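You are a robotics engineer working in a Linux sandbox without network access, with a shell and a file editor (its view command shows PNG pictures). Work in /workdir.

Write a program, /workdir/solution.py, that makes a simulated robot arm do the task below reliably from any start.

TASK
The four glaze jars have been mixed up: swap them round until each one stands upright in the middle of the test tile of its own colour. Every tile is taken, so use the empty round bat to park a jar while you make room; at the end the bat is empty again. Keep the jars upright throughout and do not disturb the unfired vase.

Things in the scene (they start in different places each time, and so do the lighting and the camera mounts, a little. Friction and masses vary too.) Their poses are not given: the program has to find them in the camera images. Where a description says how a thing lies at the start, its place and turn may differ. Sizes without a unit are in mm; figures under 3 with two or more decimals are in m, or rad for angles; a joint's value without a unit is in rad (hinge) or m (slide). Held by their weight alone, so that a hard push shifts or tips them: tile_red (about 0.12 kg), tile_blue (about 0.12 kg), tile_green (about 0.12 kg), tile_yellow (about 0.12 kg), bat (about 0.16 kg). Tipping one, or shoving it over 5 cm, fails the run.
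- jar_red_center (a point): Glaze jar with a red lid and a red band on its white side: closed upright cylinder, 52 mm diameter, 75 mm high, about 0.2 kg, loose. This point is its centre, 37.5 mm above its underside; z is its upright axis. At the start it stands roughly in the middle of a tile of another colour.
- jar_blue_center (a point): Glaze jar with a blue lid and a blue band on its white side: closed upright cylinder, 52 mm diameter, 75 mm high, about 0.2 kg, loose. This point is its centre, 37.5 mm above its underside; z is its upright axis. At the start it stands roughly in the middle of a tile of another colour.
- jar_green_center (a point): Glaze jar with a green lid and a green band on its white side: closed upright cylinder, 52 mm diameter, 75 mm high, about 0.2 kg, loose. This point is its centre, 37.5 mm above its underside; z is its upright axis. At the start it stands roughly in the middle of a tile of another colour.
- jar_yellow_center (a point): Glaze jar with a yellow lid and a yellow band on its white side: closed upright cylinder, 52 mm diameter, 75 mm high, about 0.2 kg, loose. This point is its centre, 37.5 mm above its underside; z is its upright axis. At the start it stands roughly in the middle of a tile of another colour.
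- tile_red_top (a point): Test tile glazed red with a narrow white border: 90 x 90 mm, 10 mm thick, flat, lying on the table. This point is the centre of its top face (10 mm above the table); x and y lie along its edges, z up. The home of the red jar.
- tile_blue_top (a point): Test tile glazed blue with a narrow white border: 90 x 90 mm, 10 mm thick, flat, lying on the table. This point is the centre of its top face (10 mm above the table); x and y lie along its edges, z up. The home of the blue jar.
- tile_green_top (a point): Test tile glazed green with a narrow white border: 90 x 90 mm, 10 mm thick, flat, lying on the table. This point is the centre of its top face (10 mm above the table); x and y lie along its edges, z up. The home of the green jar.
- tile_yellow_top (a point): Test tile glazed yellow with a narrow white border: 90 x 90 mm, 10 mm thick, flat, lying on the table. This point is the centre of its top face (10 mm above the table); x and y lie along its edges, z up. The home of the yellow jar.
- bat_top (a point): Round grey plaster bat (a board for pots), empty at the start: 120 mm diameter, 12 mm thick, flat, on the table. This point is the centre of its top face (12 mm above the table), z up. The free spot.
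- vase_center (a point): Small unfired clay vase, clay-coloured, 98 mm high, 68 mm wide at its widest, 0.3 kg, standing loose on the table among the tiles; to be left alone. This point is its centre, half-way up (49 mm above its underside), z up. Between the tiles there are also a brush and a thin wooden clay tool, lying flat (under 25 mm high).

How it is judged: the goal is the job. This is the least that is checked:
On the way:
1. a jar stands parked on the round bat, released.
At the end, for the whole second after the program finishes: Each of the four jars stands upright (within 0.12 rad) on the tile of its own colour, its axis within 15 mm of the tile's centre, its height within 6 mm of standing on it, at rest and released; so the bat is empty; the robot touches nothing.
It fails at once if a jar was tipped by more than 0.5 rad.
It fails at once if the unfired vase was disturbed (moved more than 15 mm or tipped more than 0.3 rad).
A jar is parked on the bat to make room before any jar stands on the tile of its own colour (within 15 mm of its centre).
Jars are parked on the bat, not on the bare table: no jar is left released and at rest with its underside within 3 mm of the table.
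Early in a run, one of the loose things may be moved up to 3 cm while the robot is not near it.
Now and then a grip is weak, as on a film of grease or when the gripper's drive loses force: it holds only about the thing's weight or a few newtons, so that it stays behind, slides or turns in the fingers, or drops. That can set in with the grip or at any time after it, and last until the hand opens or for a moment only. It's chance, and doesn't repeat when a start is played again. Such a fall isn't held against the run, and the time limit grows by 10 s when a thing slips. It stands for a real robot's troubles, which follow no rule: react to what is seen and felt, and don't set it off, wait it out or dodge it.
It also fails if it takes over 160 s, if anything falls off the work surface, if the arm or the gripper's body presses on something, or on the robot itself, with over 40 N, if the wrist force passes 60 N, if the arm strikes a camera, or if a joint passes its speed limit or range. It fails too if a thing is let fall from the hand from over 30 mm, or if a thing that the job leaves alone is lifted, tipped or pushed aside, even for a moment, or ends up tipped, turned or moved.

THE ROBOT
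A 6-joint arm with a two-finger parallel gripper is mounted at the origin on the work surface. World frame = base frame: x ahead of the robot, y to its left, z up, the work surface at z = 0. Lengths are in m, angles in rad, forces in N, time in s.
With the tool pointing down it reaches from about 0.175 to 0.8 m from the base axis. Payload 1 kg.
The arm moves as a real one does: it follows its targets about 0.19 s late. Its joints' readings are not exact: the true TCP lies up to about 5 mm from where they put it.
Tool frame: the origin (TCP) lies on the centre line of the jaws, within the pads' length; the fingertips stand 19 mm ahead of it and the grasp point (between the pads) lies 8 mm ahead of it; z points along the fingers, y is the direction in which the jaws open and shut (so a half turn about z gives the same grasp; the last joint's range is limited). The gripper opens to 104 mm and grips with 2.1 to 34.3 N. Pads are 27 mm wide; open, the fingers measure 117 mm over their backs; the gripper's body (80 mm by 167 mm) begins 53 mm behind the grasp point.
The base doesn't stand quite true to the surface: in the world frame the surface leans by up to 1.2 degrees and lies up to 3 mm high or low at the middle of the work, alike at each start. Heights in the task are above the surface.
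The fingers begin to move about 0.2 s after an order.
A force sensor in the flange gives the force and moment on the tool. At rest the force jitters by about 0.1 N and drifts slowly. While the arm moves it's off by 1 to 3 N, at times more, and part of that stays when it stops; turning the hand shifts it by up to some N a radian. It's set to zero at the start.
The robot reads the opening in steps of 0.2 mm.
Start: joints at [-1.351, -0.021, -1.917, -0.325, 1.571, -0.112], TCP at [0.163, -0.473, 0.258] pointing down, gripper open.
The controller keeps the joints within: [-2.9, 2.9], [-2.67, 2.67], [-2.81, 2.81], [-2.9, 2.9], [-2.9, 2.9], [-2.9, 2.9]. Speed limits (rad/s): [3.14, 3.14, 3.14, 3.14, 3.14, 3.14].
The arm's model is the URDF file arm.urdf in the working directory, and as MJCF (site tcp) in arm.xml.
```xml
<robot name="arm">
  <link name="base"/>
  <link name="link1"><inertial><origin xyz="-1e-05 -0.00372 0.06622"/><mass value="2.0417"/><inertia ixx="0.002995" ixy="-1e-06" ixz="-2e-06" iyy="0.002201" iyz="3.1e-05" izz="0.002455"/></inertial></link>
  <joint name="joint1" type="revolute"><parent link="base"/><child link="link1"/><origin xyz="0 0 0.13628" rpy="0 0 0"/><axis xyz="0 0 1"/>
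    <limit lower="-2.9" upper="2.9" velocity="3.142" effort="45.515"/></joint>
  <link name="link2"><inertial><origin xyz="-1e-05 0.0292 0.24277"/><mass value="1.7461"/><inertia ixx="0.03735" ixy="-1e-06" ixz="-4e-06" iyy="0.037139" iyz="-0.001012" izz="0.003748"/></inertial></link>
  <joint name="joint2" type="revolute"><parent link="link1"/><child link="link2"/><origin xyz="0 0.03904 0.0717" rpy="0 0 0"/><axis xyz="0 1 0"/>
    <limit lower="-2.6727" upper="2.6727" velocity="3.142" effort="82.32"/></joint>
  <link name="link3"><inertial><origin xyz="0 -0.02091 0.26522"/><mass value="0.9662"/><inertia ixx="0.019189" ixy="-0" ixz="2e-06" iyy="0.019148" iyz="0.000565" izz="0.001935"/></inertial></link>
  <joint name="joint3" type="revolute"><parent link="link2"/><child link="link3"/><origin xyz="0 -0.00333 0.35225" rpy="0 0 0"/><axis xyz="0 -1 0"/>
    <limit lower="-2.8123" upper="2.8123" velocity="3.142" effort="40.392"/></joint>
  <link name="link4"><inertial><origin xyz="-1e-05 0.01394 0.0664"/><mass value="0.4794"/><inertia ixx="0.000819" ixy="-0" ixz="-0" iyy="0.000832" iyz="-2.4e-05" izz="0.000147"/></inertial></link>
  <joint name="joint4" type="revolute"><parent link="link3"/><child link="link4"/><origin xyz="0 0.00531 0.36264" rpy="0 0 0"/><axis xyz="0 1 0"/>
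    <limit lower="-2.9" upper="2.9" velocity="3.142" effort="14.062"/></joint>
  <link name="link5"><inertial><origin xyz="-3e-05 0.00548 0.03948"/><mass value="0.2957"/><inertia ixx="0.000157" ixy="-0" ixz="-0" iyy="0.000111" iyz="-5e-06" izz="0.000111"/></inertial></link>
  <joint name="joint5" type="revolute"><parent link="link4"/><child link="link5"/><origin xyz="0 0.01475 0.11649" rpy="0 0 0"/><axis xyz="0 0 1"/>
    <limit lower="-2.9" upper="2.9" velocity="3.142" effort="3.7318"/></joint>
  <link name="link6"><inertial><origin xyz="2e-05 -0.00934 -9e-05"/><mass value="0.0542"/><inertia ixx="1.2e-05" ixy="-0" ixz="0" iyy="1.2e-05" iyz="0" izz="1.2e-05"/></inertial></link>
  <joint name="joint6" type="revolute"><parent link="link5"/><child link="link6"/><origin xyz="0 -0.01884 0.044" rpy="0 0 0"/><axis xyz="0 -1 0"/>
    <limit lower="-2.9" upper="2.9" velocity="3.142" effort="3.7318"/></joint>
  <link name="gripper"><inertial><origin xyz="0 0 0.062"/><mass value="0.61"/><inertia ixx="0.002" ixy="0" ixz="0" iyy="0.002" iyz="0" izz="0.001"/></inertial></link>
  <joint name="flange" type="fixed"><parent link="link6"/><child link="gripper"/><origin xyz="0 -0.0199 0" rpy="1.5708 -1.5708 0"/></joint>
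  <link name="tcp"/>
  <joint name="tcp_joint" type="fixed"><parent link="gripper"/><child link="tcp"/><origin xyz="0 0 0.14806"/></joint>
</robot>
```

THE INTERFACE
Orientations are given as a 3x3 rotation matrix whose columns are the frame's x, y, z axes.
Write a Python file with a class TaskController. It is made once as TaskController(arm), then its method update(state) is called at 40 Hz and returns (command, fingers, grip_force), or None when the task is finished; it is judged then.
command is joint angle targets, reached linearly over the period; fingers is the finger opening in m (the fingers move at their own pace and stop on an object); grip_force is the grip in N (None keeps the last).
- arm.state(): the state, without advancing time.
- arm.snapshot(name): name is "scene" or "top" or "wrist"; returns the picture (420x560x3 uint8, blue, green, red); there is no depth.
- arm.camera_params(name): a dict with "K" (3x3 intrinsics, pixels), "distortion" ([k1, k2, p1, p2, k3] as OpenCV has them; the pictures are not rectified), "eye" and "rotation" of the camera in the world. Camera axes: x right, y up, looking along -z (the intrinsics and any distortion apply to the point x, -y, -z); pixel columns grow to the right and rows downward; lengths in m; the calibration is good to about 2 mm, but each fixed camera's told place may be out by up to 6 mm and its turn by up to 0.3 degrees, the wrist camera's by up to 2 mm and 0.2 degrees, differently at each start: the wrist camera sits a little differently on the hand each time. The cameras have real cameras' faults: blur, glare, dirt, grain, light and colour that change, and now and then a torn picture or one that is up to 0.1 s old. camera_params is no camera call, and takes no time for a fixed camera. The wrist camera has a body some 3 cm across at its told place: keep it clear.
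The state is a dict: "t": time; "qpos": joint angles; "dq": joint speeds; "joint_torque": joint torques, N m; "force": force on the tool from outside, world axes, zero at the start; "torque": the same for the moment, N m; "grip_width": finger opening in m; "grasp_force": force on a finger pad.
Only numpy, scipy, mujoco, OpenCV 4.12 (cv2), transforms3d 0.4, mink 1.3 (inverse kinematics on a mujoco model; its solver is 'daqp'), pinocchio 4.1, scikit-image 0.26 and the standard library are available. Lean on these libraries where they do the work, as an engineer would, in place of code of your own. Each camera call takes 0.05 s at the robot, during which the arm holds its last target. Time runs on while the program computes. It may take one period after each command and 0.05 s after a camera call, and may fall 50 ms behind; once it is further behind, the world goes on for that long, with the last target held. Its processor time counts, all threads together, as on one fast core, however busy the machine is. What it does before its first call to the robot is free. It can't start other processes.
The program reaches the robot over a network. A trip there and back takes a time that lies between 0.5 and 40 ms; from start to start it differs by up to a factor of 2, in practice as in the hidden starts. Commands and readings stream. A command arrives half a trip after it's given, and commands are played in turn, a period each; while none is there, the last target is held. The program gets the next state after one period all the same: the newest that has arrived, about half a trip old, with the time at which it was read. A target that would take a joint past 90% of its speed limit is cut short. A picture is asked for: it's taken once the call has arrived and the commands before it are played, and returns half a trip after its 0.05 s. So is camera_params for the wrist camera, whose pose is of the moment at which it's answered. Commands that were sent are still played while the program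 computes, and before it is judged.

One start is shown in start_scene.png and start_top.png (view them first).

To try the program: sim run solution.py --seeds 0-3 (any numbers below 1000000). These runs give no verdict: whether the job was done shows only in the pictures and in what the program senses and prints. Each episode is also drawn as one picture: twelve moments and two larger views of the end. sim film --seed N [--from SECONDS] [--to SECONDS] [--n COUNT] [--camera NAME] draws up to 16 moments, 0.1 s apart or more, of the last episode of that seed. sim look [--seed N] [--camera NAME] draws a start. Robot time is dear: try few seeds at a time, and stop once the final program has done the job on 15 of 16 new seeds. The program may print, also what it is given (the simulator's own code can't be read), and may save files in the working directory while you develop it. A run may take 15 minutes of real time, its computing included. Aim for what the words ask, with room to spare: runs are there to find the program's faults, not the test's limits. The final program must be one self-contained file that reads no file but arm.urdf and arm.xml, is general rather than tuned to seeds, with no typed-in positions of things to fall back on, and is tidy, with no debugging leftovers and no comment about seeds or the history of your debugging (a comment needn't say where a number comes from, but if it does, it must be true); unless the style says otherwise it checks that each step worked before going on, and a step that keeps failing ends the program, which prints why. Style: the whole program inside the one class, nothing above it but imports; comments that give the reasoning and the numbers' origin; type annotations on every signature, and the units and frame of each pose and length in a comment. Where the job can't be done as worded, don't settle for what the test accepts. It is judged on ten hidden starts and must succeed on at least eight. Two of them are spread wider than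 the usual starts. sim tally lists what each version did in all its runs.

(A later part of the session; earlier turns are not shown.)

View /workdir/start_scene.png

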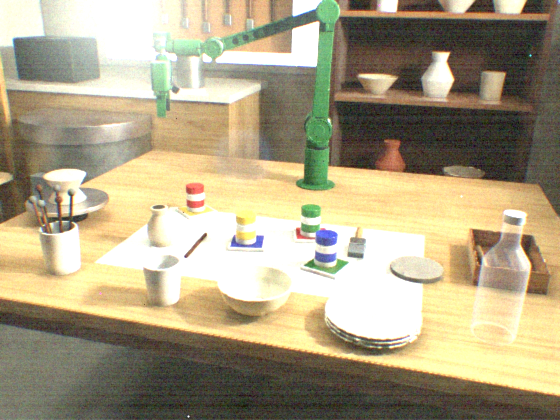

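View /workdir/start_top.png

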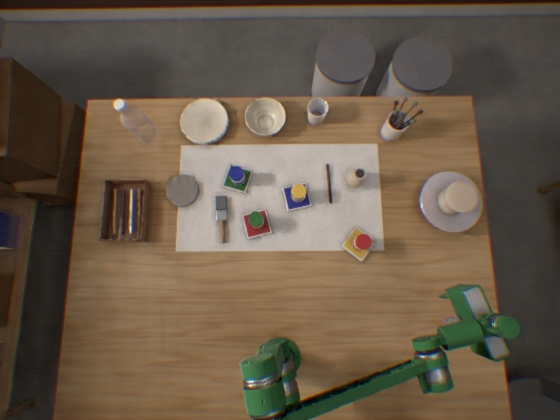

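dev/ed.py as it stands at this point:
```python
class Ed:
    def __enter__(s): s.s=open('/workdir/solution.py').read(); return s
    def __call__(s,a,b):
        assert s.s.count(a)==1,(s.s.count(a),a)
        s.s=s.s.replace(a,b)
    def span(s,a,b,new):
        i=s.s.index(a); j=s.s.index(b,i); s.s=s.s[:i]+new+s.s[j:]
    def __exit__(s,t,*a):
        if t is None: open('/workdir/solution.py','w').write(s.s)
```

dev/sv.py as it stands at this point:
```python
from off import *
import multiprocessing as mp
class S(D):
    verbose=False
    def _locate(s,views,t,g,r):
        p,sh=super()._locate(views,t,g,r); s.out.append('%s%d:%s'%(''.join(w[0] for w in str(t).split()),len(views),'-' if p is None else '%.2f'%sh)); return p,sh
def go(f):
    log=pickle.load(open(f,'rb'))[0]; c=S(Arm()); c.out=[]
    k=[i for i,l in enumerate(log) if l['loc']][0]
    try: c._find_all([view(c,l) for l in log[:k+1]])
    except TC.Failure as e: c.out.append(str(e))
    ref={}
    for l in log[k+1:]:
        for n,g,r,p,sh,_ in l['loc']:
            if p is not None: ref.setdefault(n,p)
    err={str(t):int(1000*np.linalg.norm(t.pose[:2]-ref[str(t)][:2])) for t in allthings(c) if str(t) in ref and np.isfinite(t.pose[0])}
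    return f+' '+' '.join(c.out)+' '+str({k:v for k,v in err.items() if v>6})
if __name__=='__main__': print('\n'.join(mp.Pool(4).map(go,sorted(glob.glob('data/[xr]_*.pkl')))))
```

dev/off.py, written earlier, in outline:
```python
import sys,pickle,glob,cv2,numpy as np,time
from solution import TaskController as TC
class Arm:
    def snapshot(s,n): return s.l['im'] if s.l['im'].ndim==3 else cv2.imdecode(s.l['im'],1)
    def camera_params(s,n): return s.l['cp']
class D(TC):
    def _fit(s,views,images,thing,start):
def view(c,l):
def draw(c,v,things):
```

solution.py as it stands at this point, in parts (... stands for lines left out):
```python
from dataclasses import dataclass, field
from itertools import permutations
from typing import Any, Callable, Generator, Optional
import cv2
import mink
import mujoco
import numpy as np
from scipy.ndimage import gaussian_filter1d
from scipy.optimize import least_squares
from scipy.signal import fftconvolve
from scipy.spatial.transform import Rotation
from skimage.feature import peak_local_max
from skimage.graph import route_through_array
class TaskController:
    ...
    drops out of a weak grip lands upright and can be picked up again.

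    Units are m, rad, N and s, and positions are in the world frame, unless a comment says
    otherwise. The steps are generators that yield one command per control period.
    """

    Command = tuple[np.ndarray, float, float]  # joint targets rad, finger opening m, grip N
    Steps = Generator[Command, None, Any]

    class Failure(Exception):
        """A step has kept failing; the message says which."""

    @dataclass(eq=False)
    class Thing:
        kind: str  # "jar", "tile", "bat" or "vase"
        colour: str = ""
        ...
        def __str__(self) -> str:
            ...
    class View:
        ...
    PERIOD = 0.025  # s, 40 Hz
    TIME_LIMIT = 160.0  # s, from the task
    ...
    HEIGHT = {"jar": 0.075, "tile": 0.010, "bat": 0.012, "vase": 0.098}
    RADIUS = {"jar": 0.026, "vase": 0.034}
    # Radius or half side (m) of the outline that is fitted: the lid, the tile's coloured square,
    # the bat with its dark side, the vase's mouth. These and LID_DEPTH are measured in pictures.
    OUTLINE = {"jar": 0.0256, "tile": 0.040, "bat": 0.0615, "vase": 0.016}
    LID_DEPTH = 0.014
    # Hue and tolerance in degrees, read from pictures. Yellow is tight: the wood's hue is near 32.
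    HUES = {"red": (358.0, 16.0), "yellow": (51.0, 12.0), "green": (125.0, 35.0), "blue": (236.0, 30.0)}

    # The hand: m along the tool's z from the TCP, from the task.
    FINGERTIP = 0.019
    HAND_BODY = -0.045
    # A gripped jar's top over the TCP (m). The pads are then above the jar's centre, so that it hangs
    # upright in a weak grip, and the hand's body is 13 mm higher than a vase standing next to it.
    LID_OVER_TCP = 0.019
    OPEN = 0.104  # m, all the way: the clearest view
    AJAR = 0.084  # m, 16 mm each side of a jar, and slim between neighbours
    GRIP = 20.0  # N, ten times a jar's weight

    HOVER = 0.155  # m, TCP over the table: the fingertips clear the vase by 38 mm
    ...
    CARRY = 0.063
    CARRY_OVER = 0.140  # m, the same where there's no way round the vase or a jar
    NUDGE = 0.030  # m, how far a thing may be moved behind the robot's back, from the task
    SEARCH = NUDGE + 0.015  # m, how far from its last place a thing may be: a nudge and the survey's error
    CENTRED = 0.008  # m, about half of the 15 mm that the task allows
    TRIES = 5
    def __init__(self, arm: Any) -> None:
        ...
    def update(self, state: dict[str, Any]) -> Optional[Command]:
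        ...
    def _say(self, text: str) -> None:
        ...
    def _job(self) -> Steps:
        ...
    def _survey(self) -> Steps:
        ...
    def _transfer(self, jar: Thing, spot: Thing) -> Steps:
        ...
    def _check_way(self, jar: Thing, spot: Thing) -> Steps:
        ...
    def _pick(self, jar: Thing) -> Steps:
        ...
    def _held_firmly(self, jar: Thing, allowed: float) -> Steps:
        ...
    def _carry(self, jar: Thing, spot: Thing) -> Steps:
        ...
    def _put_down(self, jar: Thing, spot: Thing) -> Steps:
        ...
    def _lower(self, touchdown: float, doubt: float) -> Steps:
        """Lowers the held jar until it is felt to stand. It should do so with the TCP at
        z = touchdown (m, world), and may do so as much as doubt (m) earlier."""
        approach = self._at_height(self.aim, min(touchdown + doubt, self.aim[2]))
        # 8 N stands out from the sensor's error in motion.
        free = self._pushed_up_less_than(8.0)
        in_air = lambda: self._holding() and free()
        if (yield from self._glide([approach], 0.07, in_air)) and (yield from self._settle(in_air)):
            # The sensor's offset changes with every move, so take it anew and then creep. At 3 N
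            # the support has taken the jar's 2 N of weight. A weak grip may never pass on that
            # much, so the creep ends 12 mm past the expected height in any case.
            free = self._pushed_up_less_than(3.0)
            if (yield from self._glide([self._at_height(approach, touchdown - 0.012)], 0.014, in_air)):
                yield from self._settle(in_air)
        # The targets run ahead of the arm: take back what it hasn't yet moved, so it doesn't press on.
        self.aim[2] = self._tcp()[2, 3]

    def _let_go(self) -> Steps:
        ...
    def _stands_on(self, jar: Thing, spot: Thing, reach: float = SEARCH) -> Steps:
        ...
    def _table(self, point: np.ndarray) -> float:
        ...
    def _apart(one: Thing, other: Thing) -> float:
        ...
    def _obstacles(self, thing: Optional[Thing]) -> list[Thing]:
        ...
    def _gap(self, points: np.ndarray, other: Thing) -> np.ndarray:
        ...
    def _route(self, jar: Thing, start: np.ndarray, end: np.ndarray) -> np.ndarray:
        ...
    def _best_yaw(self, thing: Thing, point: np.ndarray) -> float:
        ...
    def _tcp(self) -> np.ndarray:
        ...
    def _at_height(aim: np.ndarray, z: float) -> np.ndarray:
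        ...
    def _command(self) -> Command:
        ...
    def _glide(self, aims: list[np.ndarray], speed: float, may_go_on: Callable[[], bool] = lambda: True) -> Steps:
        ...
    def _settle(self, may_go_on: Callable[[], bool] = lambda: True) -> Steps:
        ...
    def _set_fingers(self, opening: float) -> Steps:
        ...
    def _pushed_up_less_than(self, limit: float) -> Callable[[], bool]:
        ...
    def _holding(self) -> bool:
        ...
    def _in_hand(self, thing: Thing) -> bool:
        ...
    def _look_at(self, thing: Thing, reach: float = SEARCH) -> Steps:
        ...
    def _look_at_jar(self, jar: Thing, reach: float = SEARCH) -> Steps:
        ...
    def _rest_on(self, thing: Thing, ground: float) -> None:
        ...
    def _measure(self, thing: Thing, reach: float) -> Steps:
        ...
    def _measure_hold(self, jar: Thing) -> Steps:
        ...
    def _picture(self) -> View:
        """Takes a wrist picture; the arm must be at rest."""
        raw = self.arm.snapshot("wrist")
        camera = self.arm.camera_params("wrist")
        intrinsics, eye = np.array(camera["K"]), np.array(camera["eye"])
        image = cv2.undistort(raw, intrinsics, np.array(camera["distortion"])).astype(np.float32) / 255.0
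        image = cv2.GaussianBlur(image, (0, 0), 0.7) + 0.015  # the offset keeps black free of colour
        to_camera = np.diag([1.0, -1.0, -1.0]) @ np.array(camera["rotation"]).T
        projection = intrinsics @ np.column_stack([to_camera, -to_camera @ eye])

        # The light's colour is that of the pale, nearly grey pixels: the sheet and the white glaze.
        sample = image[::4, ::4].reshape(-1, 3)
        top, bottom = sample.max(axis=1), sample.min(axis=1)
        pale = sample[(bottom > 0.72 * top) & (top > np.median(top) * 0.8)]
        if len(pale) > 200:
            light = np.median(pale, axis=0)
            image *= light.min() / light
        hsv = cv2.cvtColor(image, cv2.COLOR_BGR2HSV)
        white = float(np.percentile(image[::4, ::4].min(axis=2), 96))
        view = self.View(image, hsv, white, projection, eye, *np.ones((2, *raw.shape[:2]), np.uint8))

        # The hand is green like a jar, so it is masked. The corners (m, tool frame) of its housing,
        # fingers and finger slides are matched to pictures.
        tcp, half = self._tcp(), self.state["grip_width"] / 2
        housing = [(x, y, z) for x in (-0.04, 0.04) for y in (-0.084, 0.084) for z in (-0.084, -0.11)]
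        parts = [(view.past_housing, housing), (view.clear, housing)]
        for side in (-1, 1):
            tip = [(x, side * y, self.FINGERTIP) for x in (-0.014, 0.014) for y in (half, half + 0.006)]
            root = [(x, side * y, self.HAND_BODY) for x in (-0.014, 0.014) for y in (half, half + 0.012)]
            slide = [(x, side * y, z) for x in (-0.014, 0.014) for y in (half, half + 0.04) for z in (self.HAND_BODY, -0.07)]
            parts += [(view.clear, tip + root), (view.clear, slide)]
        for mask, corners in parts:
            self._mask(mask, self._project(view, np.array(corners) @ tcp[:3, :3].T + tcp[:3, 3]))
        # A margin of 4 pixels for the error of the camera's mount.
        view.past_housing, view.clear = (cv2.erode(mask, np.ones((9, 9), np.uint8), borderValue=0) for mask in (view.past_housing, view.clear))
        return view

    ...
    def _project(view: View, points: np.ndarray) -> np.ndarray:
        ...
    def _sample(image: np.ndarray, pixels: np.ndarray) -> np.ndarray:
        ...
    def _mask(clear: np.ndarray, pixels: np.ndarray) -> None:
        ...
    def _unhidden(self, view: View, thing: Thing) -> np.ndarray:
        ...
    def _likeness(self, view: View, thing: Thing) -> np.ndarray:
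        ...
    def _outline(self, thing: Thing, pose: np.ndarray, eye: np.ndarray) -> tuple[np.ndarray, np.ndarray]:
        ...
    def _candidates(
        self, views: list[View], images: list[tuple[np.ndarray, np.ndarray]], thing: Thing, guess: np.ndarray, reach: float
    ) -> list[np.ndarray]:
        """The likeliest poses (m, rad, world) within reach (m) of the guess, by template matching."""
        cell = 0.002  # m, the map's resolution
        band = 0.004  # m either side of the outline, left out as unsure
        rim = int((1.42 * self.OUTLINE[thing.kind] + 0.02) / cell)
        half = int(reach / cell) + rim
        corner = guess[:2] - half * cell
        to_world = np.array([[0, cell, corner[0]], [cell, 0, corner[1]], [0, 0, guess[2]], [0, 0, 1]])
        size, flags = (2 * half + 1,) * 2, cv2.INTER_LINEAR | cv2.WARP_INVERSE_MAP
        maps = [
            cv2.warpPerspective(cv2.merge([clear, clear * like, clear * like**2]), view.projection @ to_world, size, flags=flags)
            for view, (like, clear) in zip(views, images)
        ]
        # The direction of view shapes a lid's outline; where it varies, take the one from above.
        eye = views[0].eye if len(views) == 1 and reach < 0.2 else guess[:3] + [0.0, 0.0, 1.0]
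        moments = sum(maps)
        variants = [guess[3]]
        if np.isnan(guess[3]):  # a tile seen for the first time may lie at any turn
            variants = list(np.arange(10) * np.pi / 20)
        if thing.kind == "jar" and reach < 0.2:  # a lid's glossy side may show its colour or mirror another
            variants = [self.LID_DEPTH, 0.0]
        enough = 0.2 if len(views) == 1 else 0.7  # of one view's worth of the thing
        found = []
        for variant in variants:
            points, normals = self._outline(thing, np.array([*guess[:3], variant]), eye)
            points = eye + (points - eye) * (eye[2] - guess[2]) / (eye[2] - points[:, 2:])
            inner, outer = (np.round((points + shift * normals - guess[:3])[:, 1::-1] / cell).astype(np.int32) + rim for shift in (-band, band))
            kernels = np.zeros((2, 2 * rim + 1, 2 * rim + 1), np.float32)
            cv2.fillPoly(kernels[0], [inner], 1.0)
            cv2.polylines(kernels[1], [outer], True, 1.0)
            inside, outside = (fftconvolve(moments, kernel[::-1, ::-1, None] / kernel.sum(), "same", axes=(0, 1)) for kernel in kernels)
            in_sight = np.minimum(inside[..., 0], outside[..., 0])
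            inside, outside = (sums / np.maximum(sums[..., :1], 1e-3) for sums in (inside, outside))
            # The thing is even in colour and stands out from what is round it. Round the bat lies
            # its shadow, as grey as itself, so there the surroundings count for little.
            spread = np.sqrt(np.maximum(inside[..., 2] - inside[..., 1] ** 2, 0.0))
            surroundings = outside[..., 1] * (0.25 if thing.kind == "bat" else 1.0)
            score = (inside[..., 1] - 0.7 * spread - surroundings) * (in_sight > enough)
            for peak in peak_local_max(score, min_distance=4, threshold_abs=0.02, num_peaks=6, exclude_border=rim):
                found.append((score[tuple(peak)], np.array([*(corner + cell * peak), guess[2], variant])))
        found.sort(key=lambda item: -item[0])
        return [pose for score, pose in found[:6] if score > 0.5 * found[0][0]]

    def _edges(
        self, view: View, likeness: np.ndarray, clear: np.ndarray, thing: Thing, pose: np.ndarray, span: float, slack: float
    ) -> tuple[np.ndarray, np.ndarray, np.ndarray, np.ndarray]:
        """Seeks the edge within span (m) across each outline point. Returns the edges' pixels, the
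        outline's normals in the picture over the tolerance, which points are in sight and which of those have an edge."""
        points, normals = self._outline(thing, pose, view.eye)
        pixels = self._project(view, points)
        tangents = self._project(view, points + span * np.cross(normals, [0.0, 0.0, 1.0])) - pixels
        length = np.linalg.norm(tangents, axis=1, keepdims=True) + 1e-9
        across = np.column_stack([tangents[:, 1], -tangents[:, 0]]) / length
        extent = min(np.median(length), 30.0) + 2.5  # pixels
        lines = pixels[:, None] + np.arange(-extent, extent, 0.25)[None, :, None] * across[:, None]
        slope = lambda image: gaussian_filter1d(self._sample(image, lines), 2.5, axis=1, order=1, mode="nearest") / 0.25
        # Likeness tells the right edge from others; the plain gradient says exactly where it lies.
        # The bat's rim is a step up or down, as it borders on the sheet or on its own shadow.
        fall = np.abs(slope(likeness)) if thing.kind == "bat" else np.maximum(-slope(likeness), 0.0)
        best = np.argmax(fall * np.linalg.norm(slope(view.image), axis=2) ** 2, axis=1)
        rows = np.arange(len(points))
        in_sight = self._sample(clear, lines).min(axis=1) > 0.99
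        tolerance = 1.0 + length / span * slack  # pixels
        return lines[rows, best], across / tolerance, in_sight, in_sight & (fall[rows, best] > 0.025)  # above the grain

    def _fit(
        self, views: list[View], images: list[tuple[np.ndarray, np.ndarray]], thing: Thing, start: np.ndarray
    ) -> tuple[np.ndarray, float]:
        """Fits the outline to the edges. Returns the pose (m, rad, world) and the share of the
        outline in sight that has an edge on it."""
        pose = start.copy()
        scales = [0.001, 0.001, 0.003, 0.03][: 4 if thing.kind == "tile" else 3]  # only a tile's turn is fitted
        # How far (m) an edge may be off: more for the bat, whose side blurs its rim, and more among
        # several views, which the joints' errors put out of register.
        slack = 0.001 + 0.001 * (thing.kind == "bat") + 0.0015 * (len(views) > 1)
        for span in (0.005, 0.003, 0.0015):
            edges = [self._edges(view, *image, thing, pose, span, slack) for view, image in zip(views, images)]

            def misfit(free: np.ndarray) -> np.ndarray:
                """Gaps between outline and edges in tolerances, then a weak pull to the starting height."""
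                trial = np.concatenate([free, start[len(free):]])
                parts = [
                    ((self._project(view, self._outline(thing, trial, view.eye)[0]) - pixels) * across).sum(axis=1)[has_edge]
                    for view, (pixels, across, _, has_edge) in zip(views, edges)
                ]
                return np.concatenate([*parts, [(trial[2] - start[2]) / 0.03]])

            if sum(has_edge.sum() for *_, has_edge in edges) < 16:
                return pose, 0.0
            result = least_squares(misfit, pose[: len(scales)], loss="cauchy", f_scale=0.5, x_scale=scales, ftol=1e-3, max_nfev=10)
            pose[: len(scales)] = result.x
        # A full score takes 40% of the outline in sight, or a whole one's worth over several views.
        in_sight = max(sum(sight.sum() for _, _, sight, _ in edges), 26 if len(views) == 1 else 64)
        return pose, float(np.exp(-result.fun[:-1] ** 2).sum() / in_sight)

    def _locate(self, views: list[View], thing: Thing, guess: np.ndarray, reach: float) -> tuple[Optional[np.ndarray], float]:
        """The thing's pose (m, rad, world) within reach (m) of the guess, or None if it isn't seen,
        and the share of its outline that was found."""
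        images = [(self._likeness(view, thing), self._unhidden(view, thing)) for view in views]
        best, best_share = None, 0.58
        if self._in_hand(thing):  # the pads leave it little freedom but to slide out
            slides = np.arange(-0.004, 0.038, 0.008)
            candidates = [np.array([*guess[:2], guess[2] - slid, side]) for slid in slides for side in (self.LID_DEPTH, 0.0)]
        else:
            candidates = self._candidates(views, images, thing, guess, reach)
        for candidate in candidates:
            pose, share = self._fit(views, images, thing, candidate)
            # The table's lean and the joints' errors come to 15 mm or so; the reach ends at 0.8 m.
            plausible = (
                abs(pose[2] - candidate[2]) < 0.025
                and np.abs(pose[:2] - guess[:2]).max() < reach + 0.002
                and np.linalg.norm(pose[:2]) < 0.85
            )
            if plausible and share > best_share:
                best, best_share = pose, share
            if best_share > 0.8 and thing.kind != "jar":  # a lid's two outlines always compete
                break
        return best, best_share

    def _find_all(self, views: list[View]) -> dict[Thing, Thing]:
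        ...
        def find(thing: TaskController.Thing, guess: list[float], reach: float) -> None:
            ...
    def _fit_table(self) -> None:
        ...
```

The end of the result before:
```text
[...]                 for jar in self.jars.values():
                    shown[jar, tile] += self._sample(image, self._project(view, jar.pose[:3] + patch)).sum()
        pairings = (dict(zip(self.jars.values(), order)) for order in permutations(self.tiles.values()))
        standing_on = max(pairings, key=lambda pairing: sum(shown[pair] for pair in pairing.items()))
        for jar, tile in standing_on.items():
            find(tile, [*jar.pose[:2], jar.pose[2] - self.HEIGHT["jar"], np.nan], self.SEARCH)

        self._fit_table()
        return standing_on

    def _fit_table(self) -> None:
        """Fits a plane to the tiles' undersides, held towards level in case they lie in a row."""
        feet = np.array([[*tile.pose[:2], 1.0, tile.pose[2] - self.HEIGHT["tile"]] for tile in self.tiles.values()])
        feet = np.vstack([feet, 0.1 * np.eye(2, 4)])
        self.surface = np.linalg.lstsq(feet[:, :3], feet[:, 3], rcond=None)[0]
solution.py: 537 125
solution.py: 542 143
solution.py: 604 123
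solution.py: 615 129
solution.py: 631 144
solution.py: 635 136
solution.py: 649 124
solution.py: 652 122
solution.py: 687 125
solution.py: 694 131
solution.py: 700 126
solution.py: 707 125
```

```bash
cd /workdir/dev;  python3 - <<'E'
from ed import Ed
with Ed() as r:
    r("    Steps = Generator[Command, None, Any]\n","    Steps = Generator[Command, None, Any]\n    Layers = list[tuple[np.ndarray, np.ndarray]]  # per view: a thing's likeness, and where it isn't hidden\n")
    r.span("            slide = [(x, side","            parts += ",'''            slide = [(x, side * y, z) for x in (-0.014, 0.014) for y in (half, half + 0.04) for z in (-0.045, -0.07)]
''')
    r("(x, side * y, self.HAND_BODY)","(x, side * y, -0.045)")
    r("(x, side * y, self.FINGERTIP)","(x, side * y, 0.019)")
    r.span("    # The hand: m along","    # A gripped jar's top","")
    r.span("        view.past_housing, view.clear = (","        return view\n",'''        for mask in (view.past_housing, view.clear):
            mask[:] = cv2.erode(mask, np.ones((9, 9), np.uint8), borderValue=0)
''')
    r.s=r.s.replace("images: list[tuple[np.ndarray, np.ndarray]]","images: Layers")
    r("""    def _fit(
        self, views: list[View], images: Layers, thing: Thing, start: np.ndarray
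    ) -> tuple[np.ndarray, float]:""","""    def _fit(self, views: list[View], images: Layers, thing: Thing, start: np.ndarray) -> tuple[np.ndarray, float]:""")
    r.span("        maps = [\n","        # The direction of view",'''        # Laid flat at the thing's height and summed over the views: weight, likeness and its square.
        moments = np.zeros((*size, 3), np.float32)
        for view, (likeness, clear) in zip(views, images):
            powers = cv2.merge([clear, clear * likeness, clear * likeness**2])
            moments += cv2.warpPerspective(powers, view.projection @ to_world, size, flags=flags)
''')
    r("        moments = sum(maps)\n","")
    r.span("            inner, outer = (","            kernels = ",'''            offsets = np.array([points - band * normals, points + band * normals]) - guess[:3]
            inner, outer = np.round(offsets[..., [1, 0]] / cell).astype(np.int32, order="C") + rim
''')
    r.span("            inside, outside = (fftconvolve","            in_sight = np.minimum",'''            inside, outside = (
                fftconvolve(moments, kernel[::-1, ::-1, None] / kernel.sum(), "same", axes=(0, 1)) for kernel in kernels
            )
''')
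    r("        self, view: View, likeness: np.ndarray, clear: np.ndarray, thing: Thing, pose: np.ndarray, span: float, slack: float\n",
      "        self, view: View, layers: tuple[np.ndarray, np.ndarray], thing: Thing, pose: np.ndarray, span: float, slack: float\n".replace("layers: tuple[np.ndarray, np.ndarray]","layer: Layer"))
    r("    Layers = list[tuple[np.ndarray, np.ndarray]]  # per view: a thing's likeness, and where it isn't hidden","    Layer = tuple[np.ndarray, np.ndarray]  # in one view: a thing's likeness, and where it isn't hidden")
    r.s=r.s.replace("images: Layers","layers: list[Layer]").replace("zip(views, images)","zip(views, layers)").replace("views, images, thing","views, layers, thing").replace("        images = [(","        layers = [(")
    r("self._edges(view, *image, thing, pose, span, slack) for view, image in","self._edges(view, layer, thing, pose, span, slack) for view, layer in")
    r.span('        """Seeks the edge within','        pixels = self._project(view, points)','''        """Seeks the edge within span (m) across each outline point. Returns the edges' pixels, the
        outline's normals in the picture divided by the tolerance (a pixel plus slack, m), which
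        points are in sight, and which of those have an edge."""
        likeness, clear = layer
        points, normals = self._outline(thing, pose, view.eye)
''')
    r("""        slope = lambda image: gaussian_filter1d(self._sample(image, lines), 2.5, axis=1, order=1, mode="nearest") / 0.25
""","""        rise, gradient = (  # per pixel, outwards
            gaussian_filter1d(self._sample(image, lines), 2.5, axis=1, order=1, mode="nearest") / 0.25
            for image in (likeness, view.image)
        )
""")
    r("np.abs(slope(likeness))","np.abs(rise)"); r("-slope(likeness)","-rise"); r("slope(view.image)","gradient")
    r.span("                parts = [\n                    ((self._project","                return np.concatenate([*parts",'''                parts = []
                for view, (pixels, across, _, has_edge) in zip(views, edges):
                    outline = self._project(view, self._outline(thing, trial, view.eye)[0])
                    parts.append(((outline - pixels) * across).sum(axis=1)[has_edge])
''')
    r("""least_squares(misfit, pose[: len(scales)], loss="cauchy", f_scale=0.5, x_scale=scales, ftol=1e-3, max_nfev=10)""","""least_squares(
                misfit, pose[: len(scales)], loss="cauchy", f_scale=0.5, x_scale=scales, ftol=1e-3, max_nfev=10
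            )""")
    r("""    def _locate(self, views: list[View], thing: Thing, guess: np.ndarray, reach: float) -> tuple[Optional[np.ndarray], float]:""","""    def _locate(
        self, views: list[View], thing: Thing, guess: np.ndarray, reach: float
    ) -> tuple[Optional[np.ndarray], float]:""")
    r("""            candidates = [np.array([*guess[:2], guess[2] - slid, side]) for slid in slides for side in (self.LID_DEPTH, 0.0)]""","""            candidates = [np.array([*guess[:2], z, side]) for z in heights for side in (self.LID_DEPTH, 0.0)]""")
    r("slides = np.arange(-0.004, 0.038, 0.008)","heights = guess[2] - np.arange(-0.004, 0.038, 0.008)")
    r("best, best_share = None, 0.58\n","best, best_share = None, 0.58  # in trials, look-alikes scored up to about this\n")
    r("""        free = self._pushed_up_less_than(8.0)
        in_air = lambda: self._holding() and free()
""","""        in_air = self._pushed_up_less_than(8.0)
""")
    r("            free = self._pushed_up_less_than(3.0)","            in_air = self._pushed_up_less_than(3.0)")
E
cat > inj.txt <<'E'

Logged=TaskController
class TaskController(Logged):
    n=0; k=0; until=-1; at=1e9
    def _carry(s,jar,spot):
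        s.n+=1
        if s.n in (2,5): s.at=s.state['t']+(1.3 if s.n==2 else 0.9); print('inject drop')
        return (yield from super()._carry(jar,spot))
    def _pick(s,jar):
        s.k+=1; s.arm_lift=(s.k==1)
        return (yield from super()._pick(jar))
    def update(s,st):
        if getattr(s,'arm_lift',False) and st['grasp_force']>10: s.arm_lift=False; s.at=st['t']+0.2; print('inject stay')
        r=super().update(st)
        if r is not None and s.at<st['t']<s.at+0.6: r=(r[0],0.056,r[2])
        return r
E
cd ..; awk 'length>120{print FILENAME": "FNR" "length}' solution.py; python3 dev/sv.py | head -2; cat solution.py dev/wrap.txt dev/inj.txt > dev/inject.py; sim run dev/inject.py --seeds 12-13
```

```text
data/r_25777d.pkl rj5:0.84 yj5:0.69 yj4:0.71 yj3:0.72 yj2:0.80 gj5:0.88 bj5:0.89 v5:0.87 b5:0.71 b4:0.75 b3:0.77 yt5:0.88 rt5:0.86 bt5:0.90 gt5:0.85 {'bat': 7}
data/r_60231c.pkl rj5:0.84 yj5:0.81 gj5:0.77 bj5:0.92 v5:0.92 b5:0.69 b4:0.71 b3:0.81 yt5:0.88 rt5:0.86 bt5:0.86 gt5:0.89 {}
seed 12: ran (56.21 s, 2.72 s of it while the program computed)
  peaks (forces smoothed over 0.04 s; joint_speed as a share of its limit): {'wrist_N': 7.96, 'joint_speed': 0.34}
  printed:
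       8.3 s  red jar on yellow tile, yellow jar on red tile, green jar on blue tile, blue jar on green tile
       8.3 s  red jar to bat
    inject stay
      18.4 s  the red jar stayed behind
      20.8 s  the red jar stands 267.8 mm from the middle of the bat
      32.7 s  the red jar stands 1.8 mm from the middle of the bat
      32.7 s  yellow jar to yellow tile
    inject drop
      42.4 s  no clear sight of the yellow jar in the hand
      47.3 s  the yellow jar dropped over the yellow tile
      50.2 s  no clear sight of the yellow jar from here
      52.2 s  no clear sight of the yellow jar from here
      54.8 s  no clear sight of the yellow jar from here
      54.8 s  giving up: the yellow jar isn't to be seen standing upright near where it was
    data/r_d0c1fa.pkl [-0.00875558  0.01609449  0.00587603]
seed 13: ran (88.38 s, 3.69 s of it while the program computed)
  peaks (forces smoothed over 0.04 s; joint_speed as a share of its limit): {'wrist_N': 10.85, 'joint_speed': 0.32}
  printed:
       8.3 s  red jar on green tile, yellow jar on blue tile, green jar on red tile, blue jar on yellow tile
       8.3 s  red jar to bat
    inject stay
      18.5 s  the red jar stayed behind
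      20.9 s  the red jar stands 123.6 mm from the middle of the bat
      31.7 s  the red jar stands 0.8 mm from the middle of the bat
      31.7 s  green jar to green tile
    inject drop
      40.5 s  no clear sight of the green jar in the hand
      41.8 s  the green jar dropped over the green tile
      44.1 s  the green jar stands 4.2 mm from the middle of the green tile
      44.1 s  red jar to red tile
      56.7 s  the red jar stands 0.2 mm from the middle of the red tile
      56.7 s  blue jar to bat
      71.1 s  the blue jar stands 1.1 mm from the middle of the bat
      71.1 s  yellow jar to yellow tile
    inject drop
      79.9 s  the yellow jar dropped on the way
      82.4 s  no clear sight of the yellow jar from here
      84.4 s  no clear sight of the yellow jar from here
      87.0 s  no clear sight of the yellow jar from here
      87.0 s  giving up: the yellow jar isn't to be seen standing upright near where it was
    data/r_0f5d50.pkl [-0.00200071  0.00642863  0.00024216]
seed 12 drawn, picture: /workdir/pics/film_16_12.png
seed 13 drawn, picture: /workdir/pics/film_16_13.png
2 run
```

```bash
cd /workdir; sim film --seed 12 --from 40 --to 48 --n 16 --camera wrist; sim film --seed 13 --from 78.8 --to 81 --n 16 --camera wrist; cat > dev/tr.py <<'E'
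from off import *
log,tr,said=pickle.load(open('data/r_%s.pkl'%sys.argv[1],'rb'))
for st,aim,tcp,fi in tr[::int(sys.argv[4])]:
    if float(sys.argv[2])<st['t']<float(sys.argv[3]): print(round(st['t'],2),aim[:4],tcp,st['force'].round(1),round(st['grip_width'],4),round(st['grasp_force'],1))
E
python3 dev/tr.py d0c1fa 39.5 47.6 6;  python3 dev/tr.py 0f5d50 78.8 80.4 3
```

```text
picture: /workdir/pics/part_0_12.png
picture: /workdir/pics/part_1_13.png
39.63 [ 0.5552 -0.1161  0.1181 -0.2061] [ 0.5551 -0.1161  0.1181] [ 0.1 -0.7 -1.3] 0.0516 20.0
39.78 [ 0.5562 -0.1124  0.1182 -0.1992] [ 0.5552 -0.1161  0.1181] [-0.  -0.6 -1.7] 0.0516 20.0
39.93 [ 0.5632 -0.0944  0.1184 -0.1662] [ 0.5554 -0.1158  0.1183] [-0.3 -0.6 -1.5] 0.0516 20.0
40.08 [ 0.5802 -0.0707  0.1186 -0.1247] [ 0.5591 -0.1073  0.1197] [-1.3 -0.2 -1.4] 0.0516 20.0
40.23 [ 0.6008 -0.049   0.1188 -0.0874] [ 0.571  -0.0858  0.1196] [-1.2 -1.  -1.6] 0.0516 20.0
40.38 [ 0.6219 -0.0277  0.1189 -0.0511] [ 0.5891 -0.0622  0.1195] [-0.4 -1.2 -2.6] 0.0516 20.0
40.53 [ 0.643  -0.0066  0.119  -0.0149] [ 0.6096 -0.0381  0.1196] [-0.  -0.7 -1.2] 0.0516 20.0
40.68 [0.6601 0.0106 0.1191 0.0146] [ 0.6304 -0.0171  0.1198] [-0.1  0.  -2.6] 0.0516 20.0
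40.83 [0.6658 0.0163 0.1192 0.0244] [0.6496 0.0029 0.1199] [ 0.5  0.3 -1.5] 0.0516 20.0
40.98 [0.666  0.0165 0.1192 0.0247] [0.6612 0.0151 0.1199] [ 0.2 -0.6 -1.4] 0.0516 20.0
41.13 [0.666  0.0165 0.1192 0.0247] [0.6649 0.0173 0.1194] [-0.3 -1.  -2. ] 0.0516 20.0
41.28 [0.666  0.0165 0.1192 0.0247] [0.6667 0.0171 0.1209] [ 0.6 -0.6  0.9] 0.0556 0.0
41.43 [0.666  0.0165 0.1192 0.0247] [0.6665 0.0163 0.1203] [ 0.2 -0.8 -0.3] 0.0559 0.0
41.58 [0.666  0.0165 0.1192 0.0247] [0.6664 0.0167 0.1199] [-0.7 -1.1 -0. ] 0.0559 0.0
41.73 [0.666  0.0165 0.1192 0.0247] [0.6664 0.0168 0.1197] [-0.2 -0.9  0.6] 0.0559 0.0
42.1 [0.666  0.0165 0.1192 0.0247] [0.6664 0.0166 0.1196] [-0.4 -0.5  0.5] 0.0007 0.0
42.72 [0.666  0.0165 0.1182 0.0247] [0.6661 0.0166 0.1192] [-0.6 -0.6  0.6] 0.0005 0.0
42.87 [0.666  0.0165 0.109  0.0247] [0.666  0.0166 0.1188] [-0.4 -0.9  0.6] 0.0005 0.0
43.02 [0.666  0.0165 0.1023 0.0247] [0.666  0.0166 0.1138] [ 0.5 -1.2  0.8] 0.0005 0.0
43.17 [0.666  0.0165 0.1022 0.0247] [0.6657 0.0165 0.1057] [-0.2 -1.5 -0.2] 0.0005 0.0
43.32 [0.666  0.0165 0.1022 0.0247] [0.6659 0.0165 0.1029] [ 0.4 -1.1 -0. ] 0.0005 0.0
43.47 [0.666  0.0165 0.1019 0.0247] [0.666  0.0165 0.1025] [ 0.4 -1.  -0. ] 0.0005 0.0
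43.62 [0.666  0.0165 0.0998 0.0247] [0.6661 0.0165 0.1023] [ 0.4 -1.   0.6] 0.0005 0.0
43.77 [0.666  0.0165 0.0977 0.0247] [0.6661 0.0165 0.1009] [ 0.3 -0.8  0.4] 0.0005 0.0
43.92 [0.666  0.0165 0.0956 0.0247] [0.666  0.0165 0.0989] [ 0.3 -1.1 -0.4] 0.0005 0.0
44.07 [0.666  0.0165 0.0935 0.0247] [0.666  0.0165 0.0969] [ 0.6 -1.2  0.2] 0.0005 0.0
44.22 [0.666  0.0165 0.0914 0.0247] [0.666  0.0165 0.0948] [ 0.5 -0.4 -0.3] 0.0005 0.0
44.37 [0.666  0.0165 0.0893 0.0247] [0.666  0.0165 0.0927] [ 0.  -1.7  0.1] 0.0005 0.0
44.52 [0.666  0.0165 0.0872 0.0247] [0.666  0.0165 0.0906] [ 0.5 -0.6  0.8] 0.0005 0.0
44.67 [0.666  0.0165 0.0851 0.0247] [0.666  0.0165 0.0885] [ 0.1 -0.   0.3] 0.0005 0.0
44.82 [0.666  0.0165 0.083  0.0247] [0.666  0.0165 0.0864] [ 0.8 -0.8  0.6] 0.0005 0.0
44.97 [0.666  0.0165 0.0809 0.0247] [0.666  0.0165 0.0843] [ 0.6 -0.3 -0.2] 0.0005 0.0
45.12 [0.666  0.0165 0.0788 0.0247] [0.666  0.0165 0.0822] [ 0.4 -0.7  0.9] 0.0005 0.0
45.27 [0.666  0.0165 0.0767 0.0247] [0.666  0.0165 0.0801] [ 0.1 -0.6  0.8] 0.0005 0.0
45.42 [0.666  0.0165 0.0746 0.0247] [0.666  0.0165 0.078 ] [ 0.1 -1.2  0.6] 0.0005 0.0
45.57 [0.666  0.0165 0.0725 0.0247] [0.666  0.0164 0.0759] [-0.1 -0.8  0.3] 0.0005 0.0
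45.72 [0.666  0.0165 0.0704 0.0247] [0.666  0.0164 0.0738] [-0.2 -1.   0.4] 0.0005 0.0
45.87 [0.666  0.0165 0.0683 0.0247] [0.666  0.0165 0.0717] [ 0.6 -0.9  0.6] 0.0005 0.0
46.02 [0.666  0.0165 0.0662 0.0247] [0.666  0.0164 0.0696] [ 0.1 -0.3 -0. ] 0.0005 0.0
46.17 [0.666  0.0165 0.0641 0.0247] [0.666  0.0165 0.0675] [ 0.2 -1.6  0.2] 0.0005 0.0
46.32 [0.666  0.0165 0.062  0.0247] [0.666  0.0164 0.0654] [ 0.4 -0.9  0.9] 0.0005 0.0
46.47 [0.666  0.0165 0.0599 0.0247] [0.666  0.0165 0.0633] [-0.2 -0.2  0.8] 0.0005 0.0
46.62 [0.666  0.0165 0.0578 0.0247] [0.666  0.0165 0.0612] [-0.7 -0.7  1.2] 0.0005 0.0
46.77 [0.666  0.0165 0.0557 0.0247] [0.666  0.0164 0.0591] [-0.2 -0.4  0.1] 0.0005 0.0
46.92 [0.666  0.0165 0.0536 0.0247] [0.666  0.0164 0.057 ] [ 0.4 -0.4  0.7] 0.0005 0.0
47.07 [0.666  0.0165 0.0522 0.0247] [0.666  0.0165 0.0549] [ 0.1 -0.9 -0.2] 0.0005 0.0
47.22 [0.666  0.0165 0.0522 0.0247] [0.666  0.0165 0.053 ] [-0.1 -0.7  0.2] 0.0005 0.0
47.37 [0.666  0.0165 0.0525 0.0247] [0.666  0.0165 0.0524] [ 0.7 -0.4  0.6] 0.0005 0.0
47.52 [0.666  0.0165 0.0525 0.0247] [0.666  0.0165 0.0523] [ 0.1 -0.4  0.6] 0.0005 0.0
78.83 [ 0.6458 -0.1819  0.1168 -0.1672] [ 0.6495 -0.2273  0.1168] [ 2.3 -2.3 -1.8] 0.0516 20.0
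78.91 [ 0.6407 -0.168   0.1169 -0.1354] [ 0.6494 -0.2117  0.1168] [ 1.3 -3.1 -1.2] 0.0516 20.0
78.98 [ 0.6327 -0.1554  0.117  -0.1068] [ 0.6487 -0.1953  0.1169] [ 2.2 -2.9 -1.4] 0.0516 20.0
79.06 [ 0.6233 -0.1439  0.1171 -0.0806] [ 0.6458 -0.1808  0.117 ] [ 0.9 -2.  -1.4] 0.0516 20.0
79.13 [ 0.6131 -0.133   0.1172 -0.0558] [ 0.6406 -0.1672  0.1172] [ 1.6 -0.7 -1.3] 0.0516 20.0
79.21 [ 0.6027 -0.1223  0.1173 -0.0316] [ 0.6334 -0.1545  0.1173] [ 1.7 -2.3 -1.4] 0.0516 20.0
79.28 [ 0.5923 -0.1116  0.1173 -0.0079] [ 0.6253 -0.143   0.1185] [ 1.4 -1.9  0.1] 0.0549 0.0
79.36 [ 0.5822 -0.1011  0.1174  0.015 ] [ 0.6159 -0.1319  0.1191] [ 1.4 -2.9 -0.4] 0.0558 0.0
79.43 [ 0.5734 -0.0918  0.1175  0.0347] [ 0.6059 -0.121   0.1192] [ 1.8 -1.8  0.1] 0.0559 0.0
79.51 [ 0.5672 -0.0852  0.1176  0.0484] [ 0.5957 -0.1103  0.1193] [ 2.1 -2.9 -0.7] 0.0559 0.0
79.58 [ 0.5642 -0.082   0.1176  0.0552] [ 0.5861 -0.1002  0.1193] [ 1.5 -2.7  0.3] 0.0559 0.0
79.66 [ 0.5633 -0.081   0.1176  0.0571] [ 0.5779 -0.0917  0.1194] [ 2.  -2.8  1.5] 0.0559 0.0
79.73 [ 0.5633 -0.081   0.1176  0.0572] [ 0.5719 -0.0854  0.1194] [ 1.5 -2.   0.9] 0.0559 0.0
79.81 [ 0.5633 -0.081   0.1176  0.0572] [ 0.568  -0.0822  0.1191] [ 1.8 -1.6  0.6] 0.054 0.0
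79.88 [ 0.5633 -0.081   0.1176  0.0572] [ 0.5658 -0.0809  0.1187] [ 2.2 -2.1  0.3] 0.0383 0.0
79.96 [ 0.5633 -0.081   0.1176  0.0572] [ 0.5646 -0.0806  0.1183] [ 1.9 -1.8  0.4] 0.018 0.0
80.03 [ 0.5633 -0.081   0.1176  0.0572] [ 0.5641 -0.0805  0.1181] [ 2.5 -2.9  0.4] 0.004 0.0
80.11 [ 0.5633 -0.081   0.1176  0.0572] [ 0.5638 -0.0804  0.1179] [ 2.  -2.4  0.1] 0.0035 0.0
80.18 [ 0.5633 -0.081   0.1176  0.0572] [ 0.5636 -0.0804  0.1178] [ 1.8 -2.3  0. ] 0.0191 0.0
80.26 [ 0.5633 -0.081   0.1176  0.0572] [ 0.5635 -0.0804  0.1177] [ 1.9 -2.3 -0. ] 0.0394 0.0
80.33 [ 0.5633 -0.081   0.1176  0.0572] [ 0.5635 -0.0805  0.1177] [ 1.4 -2.2 -0.3] 0.0607 0.0
```

View /workdir/pics/part_0_12.png

View /workdir/pics/part_1_13.png

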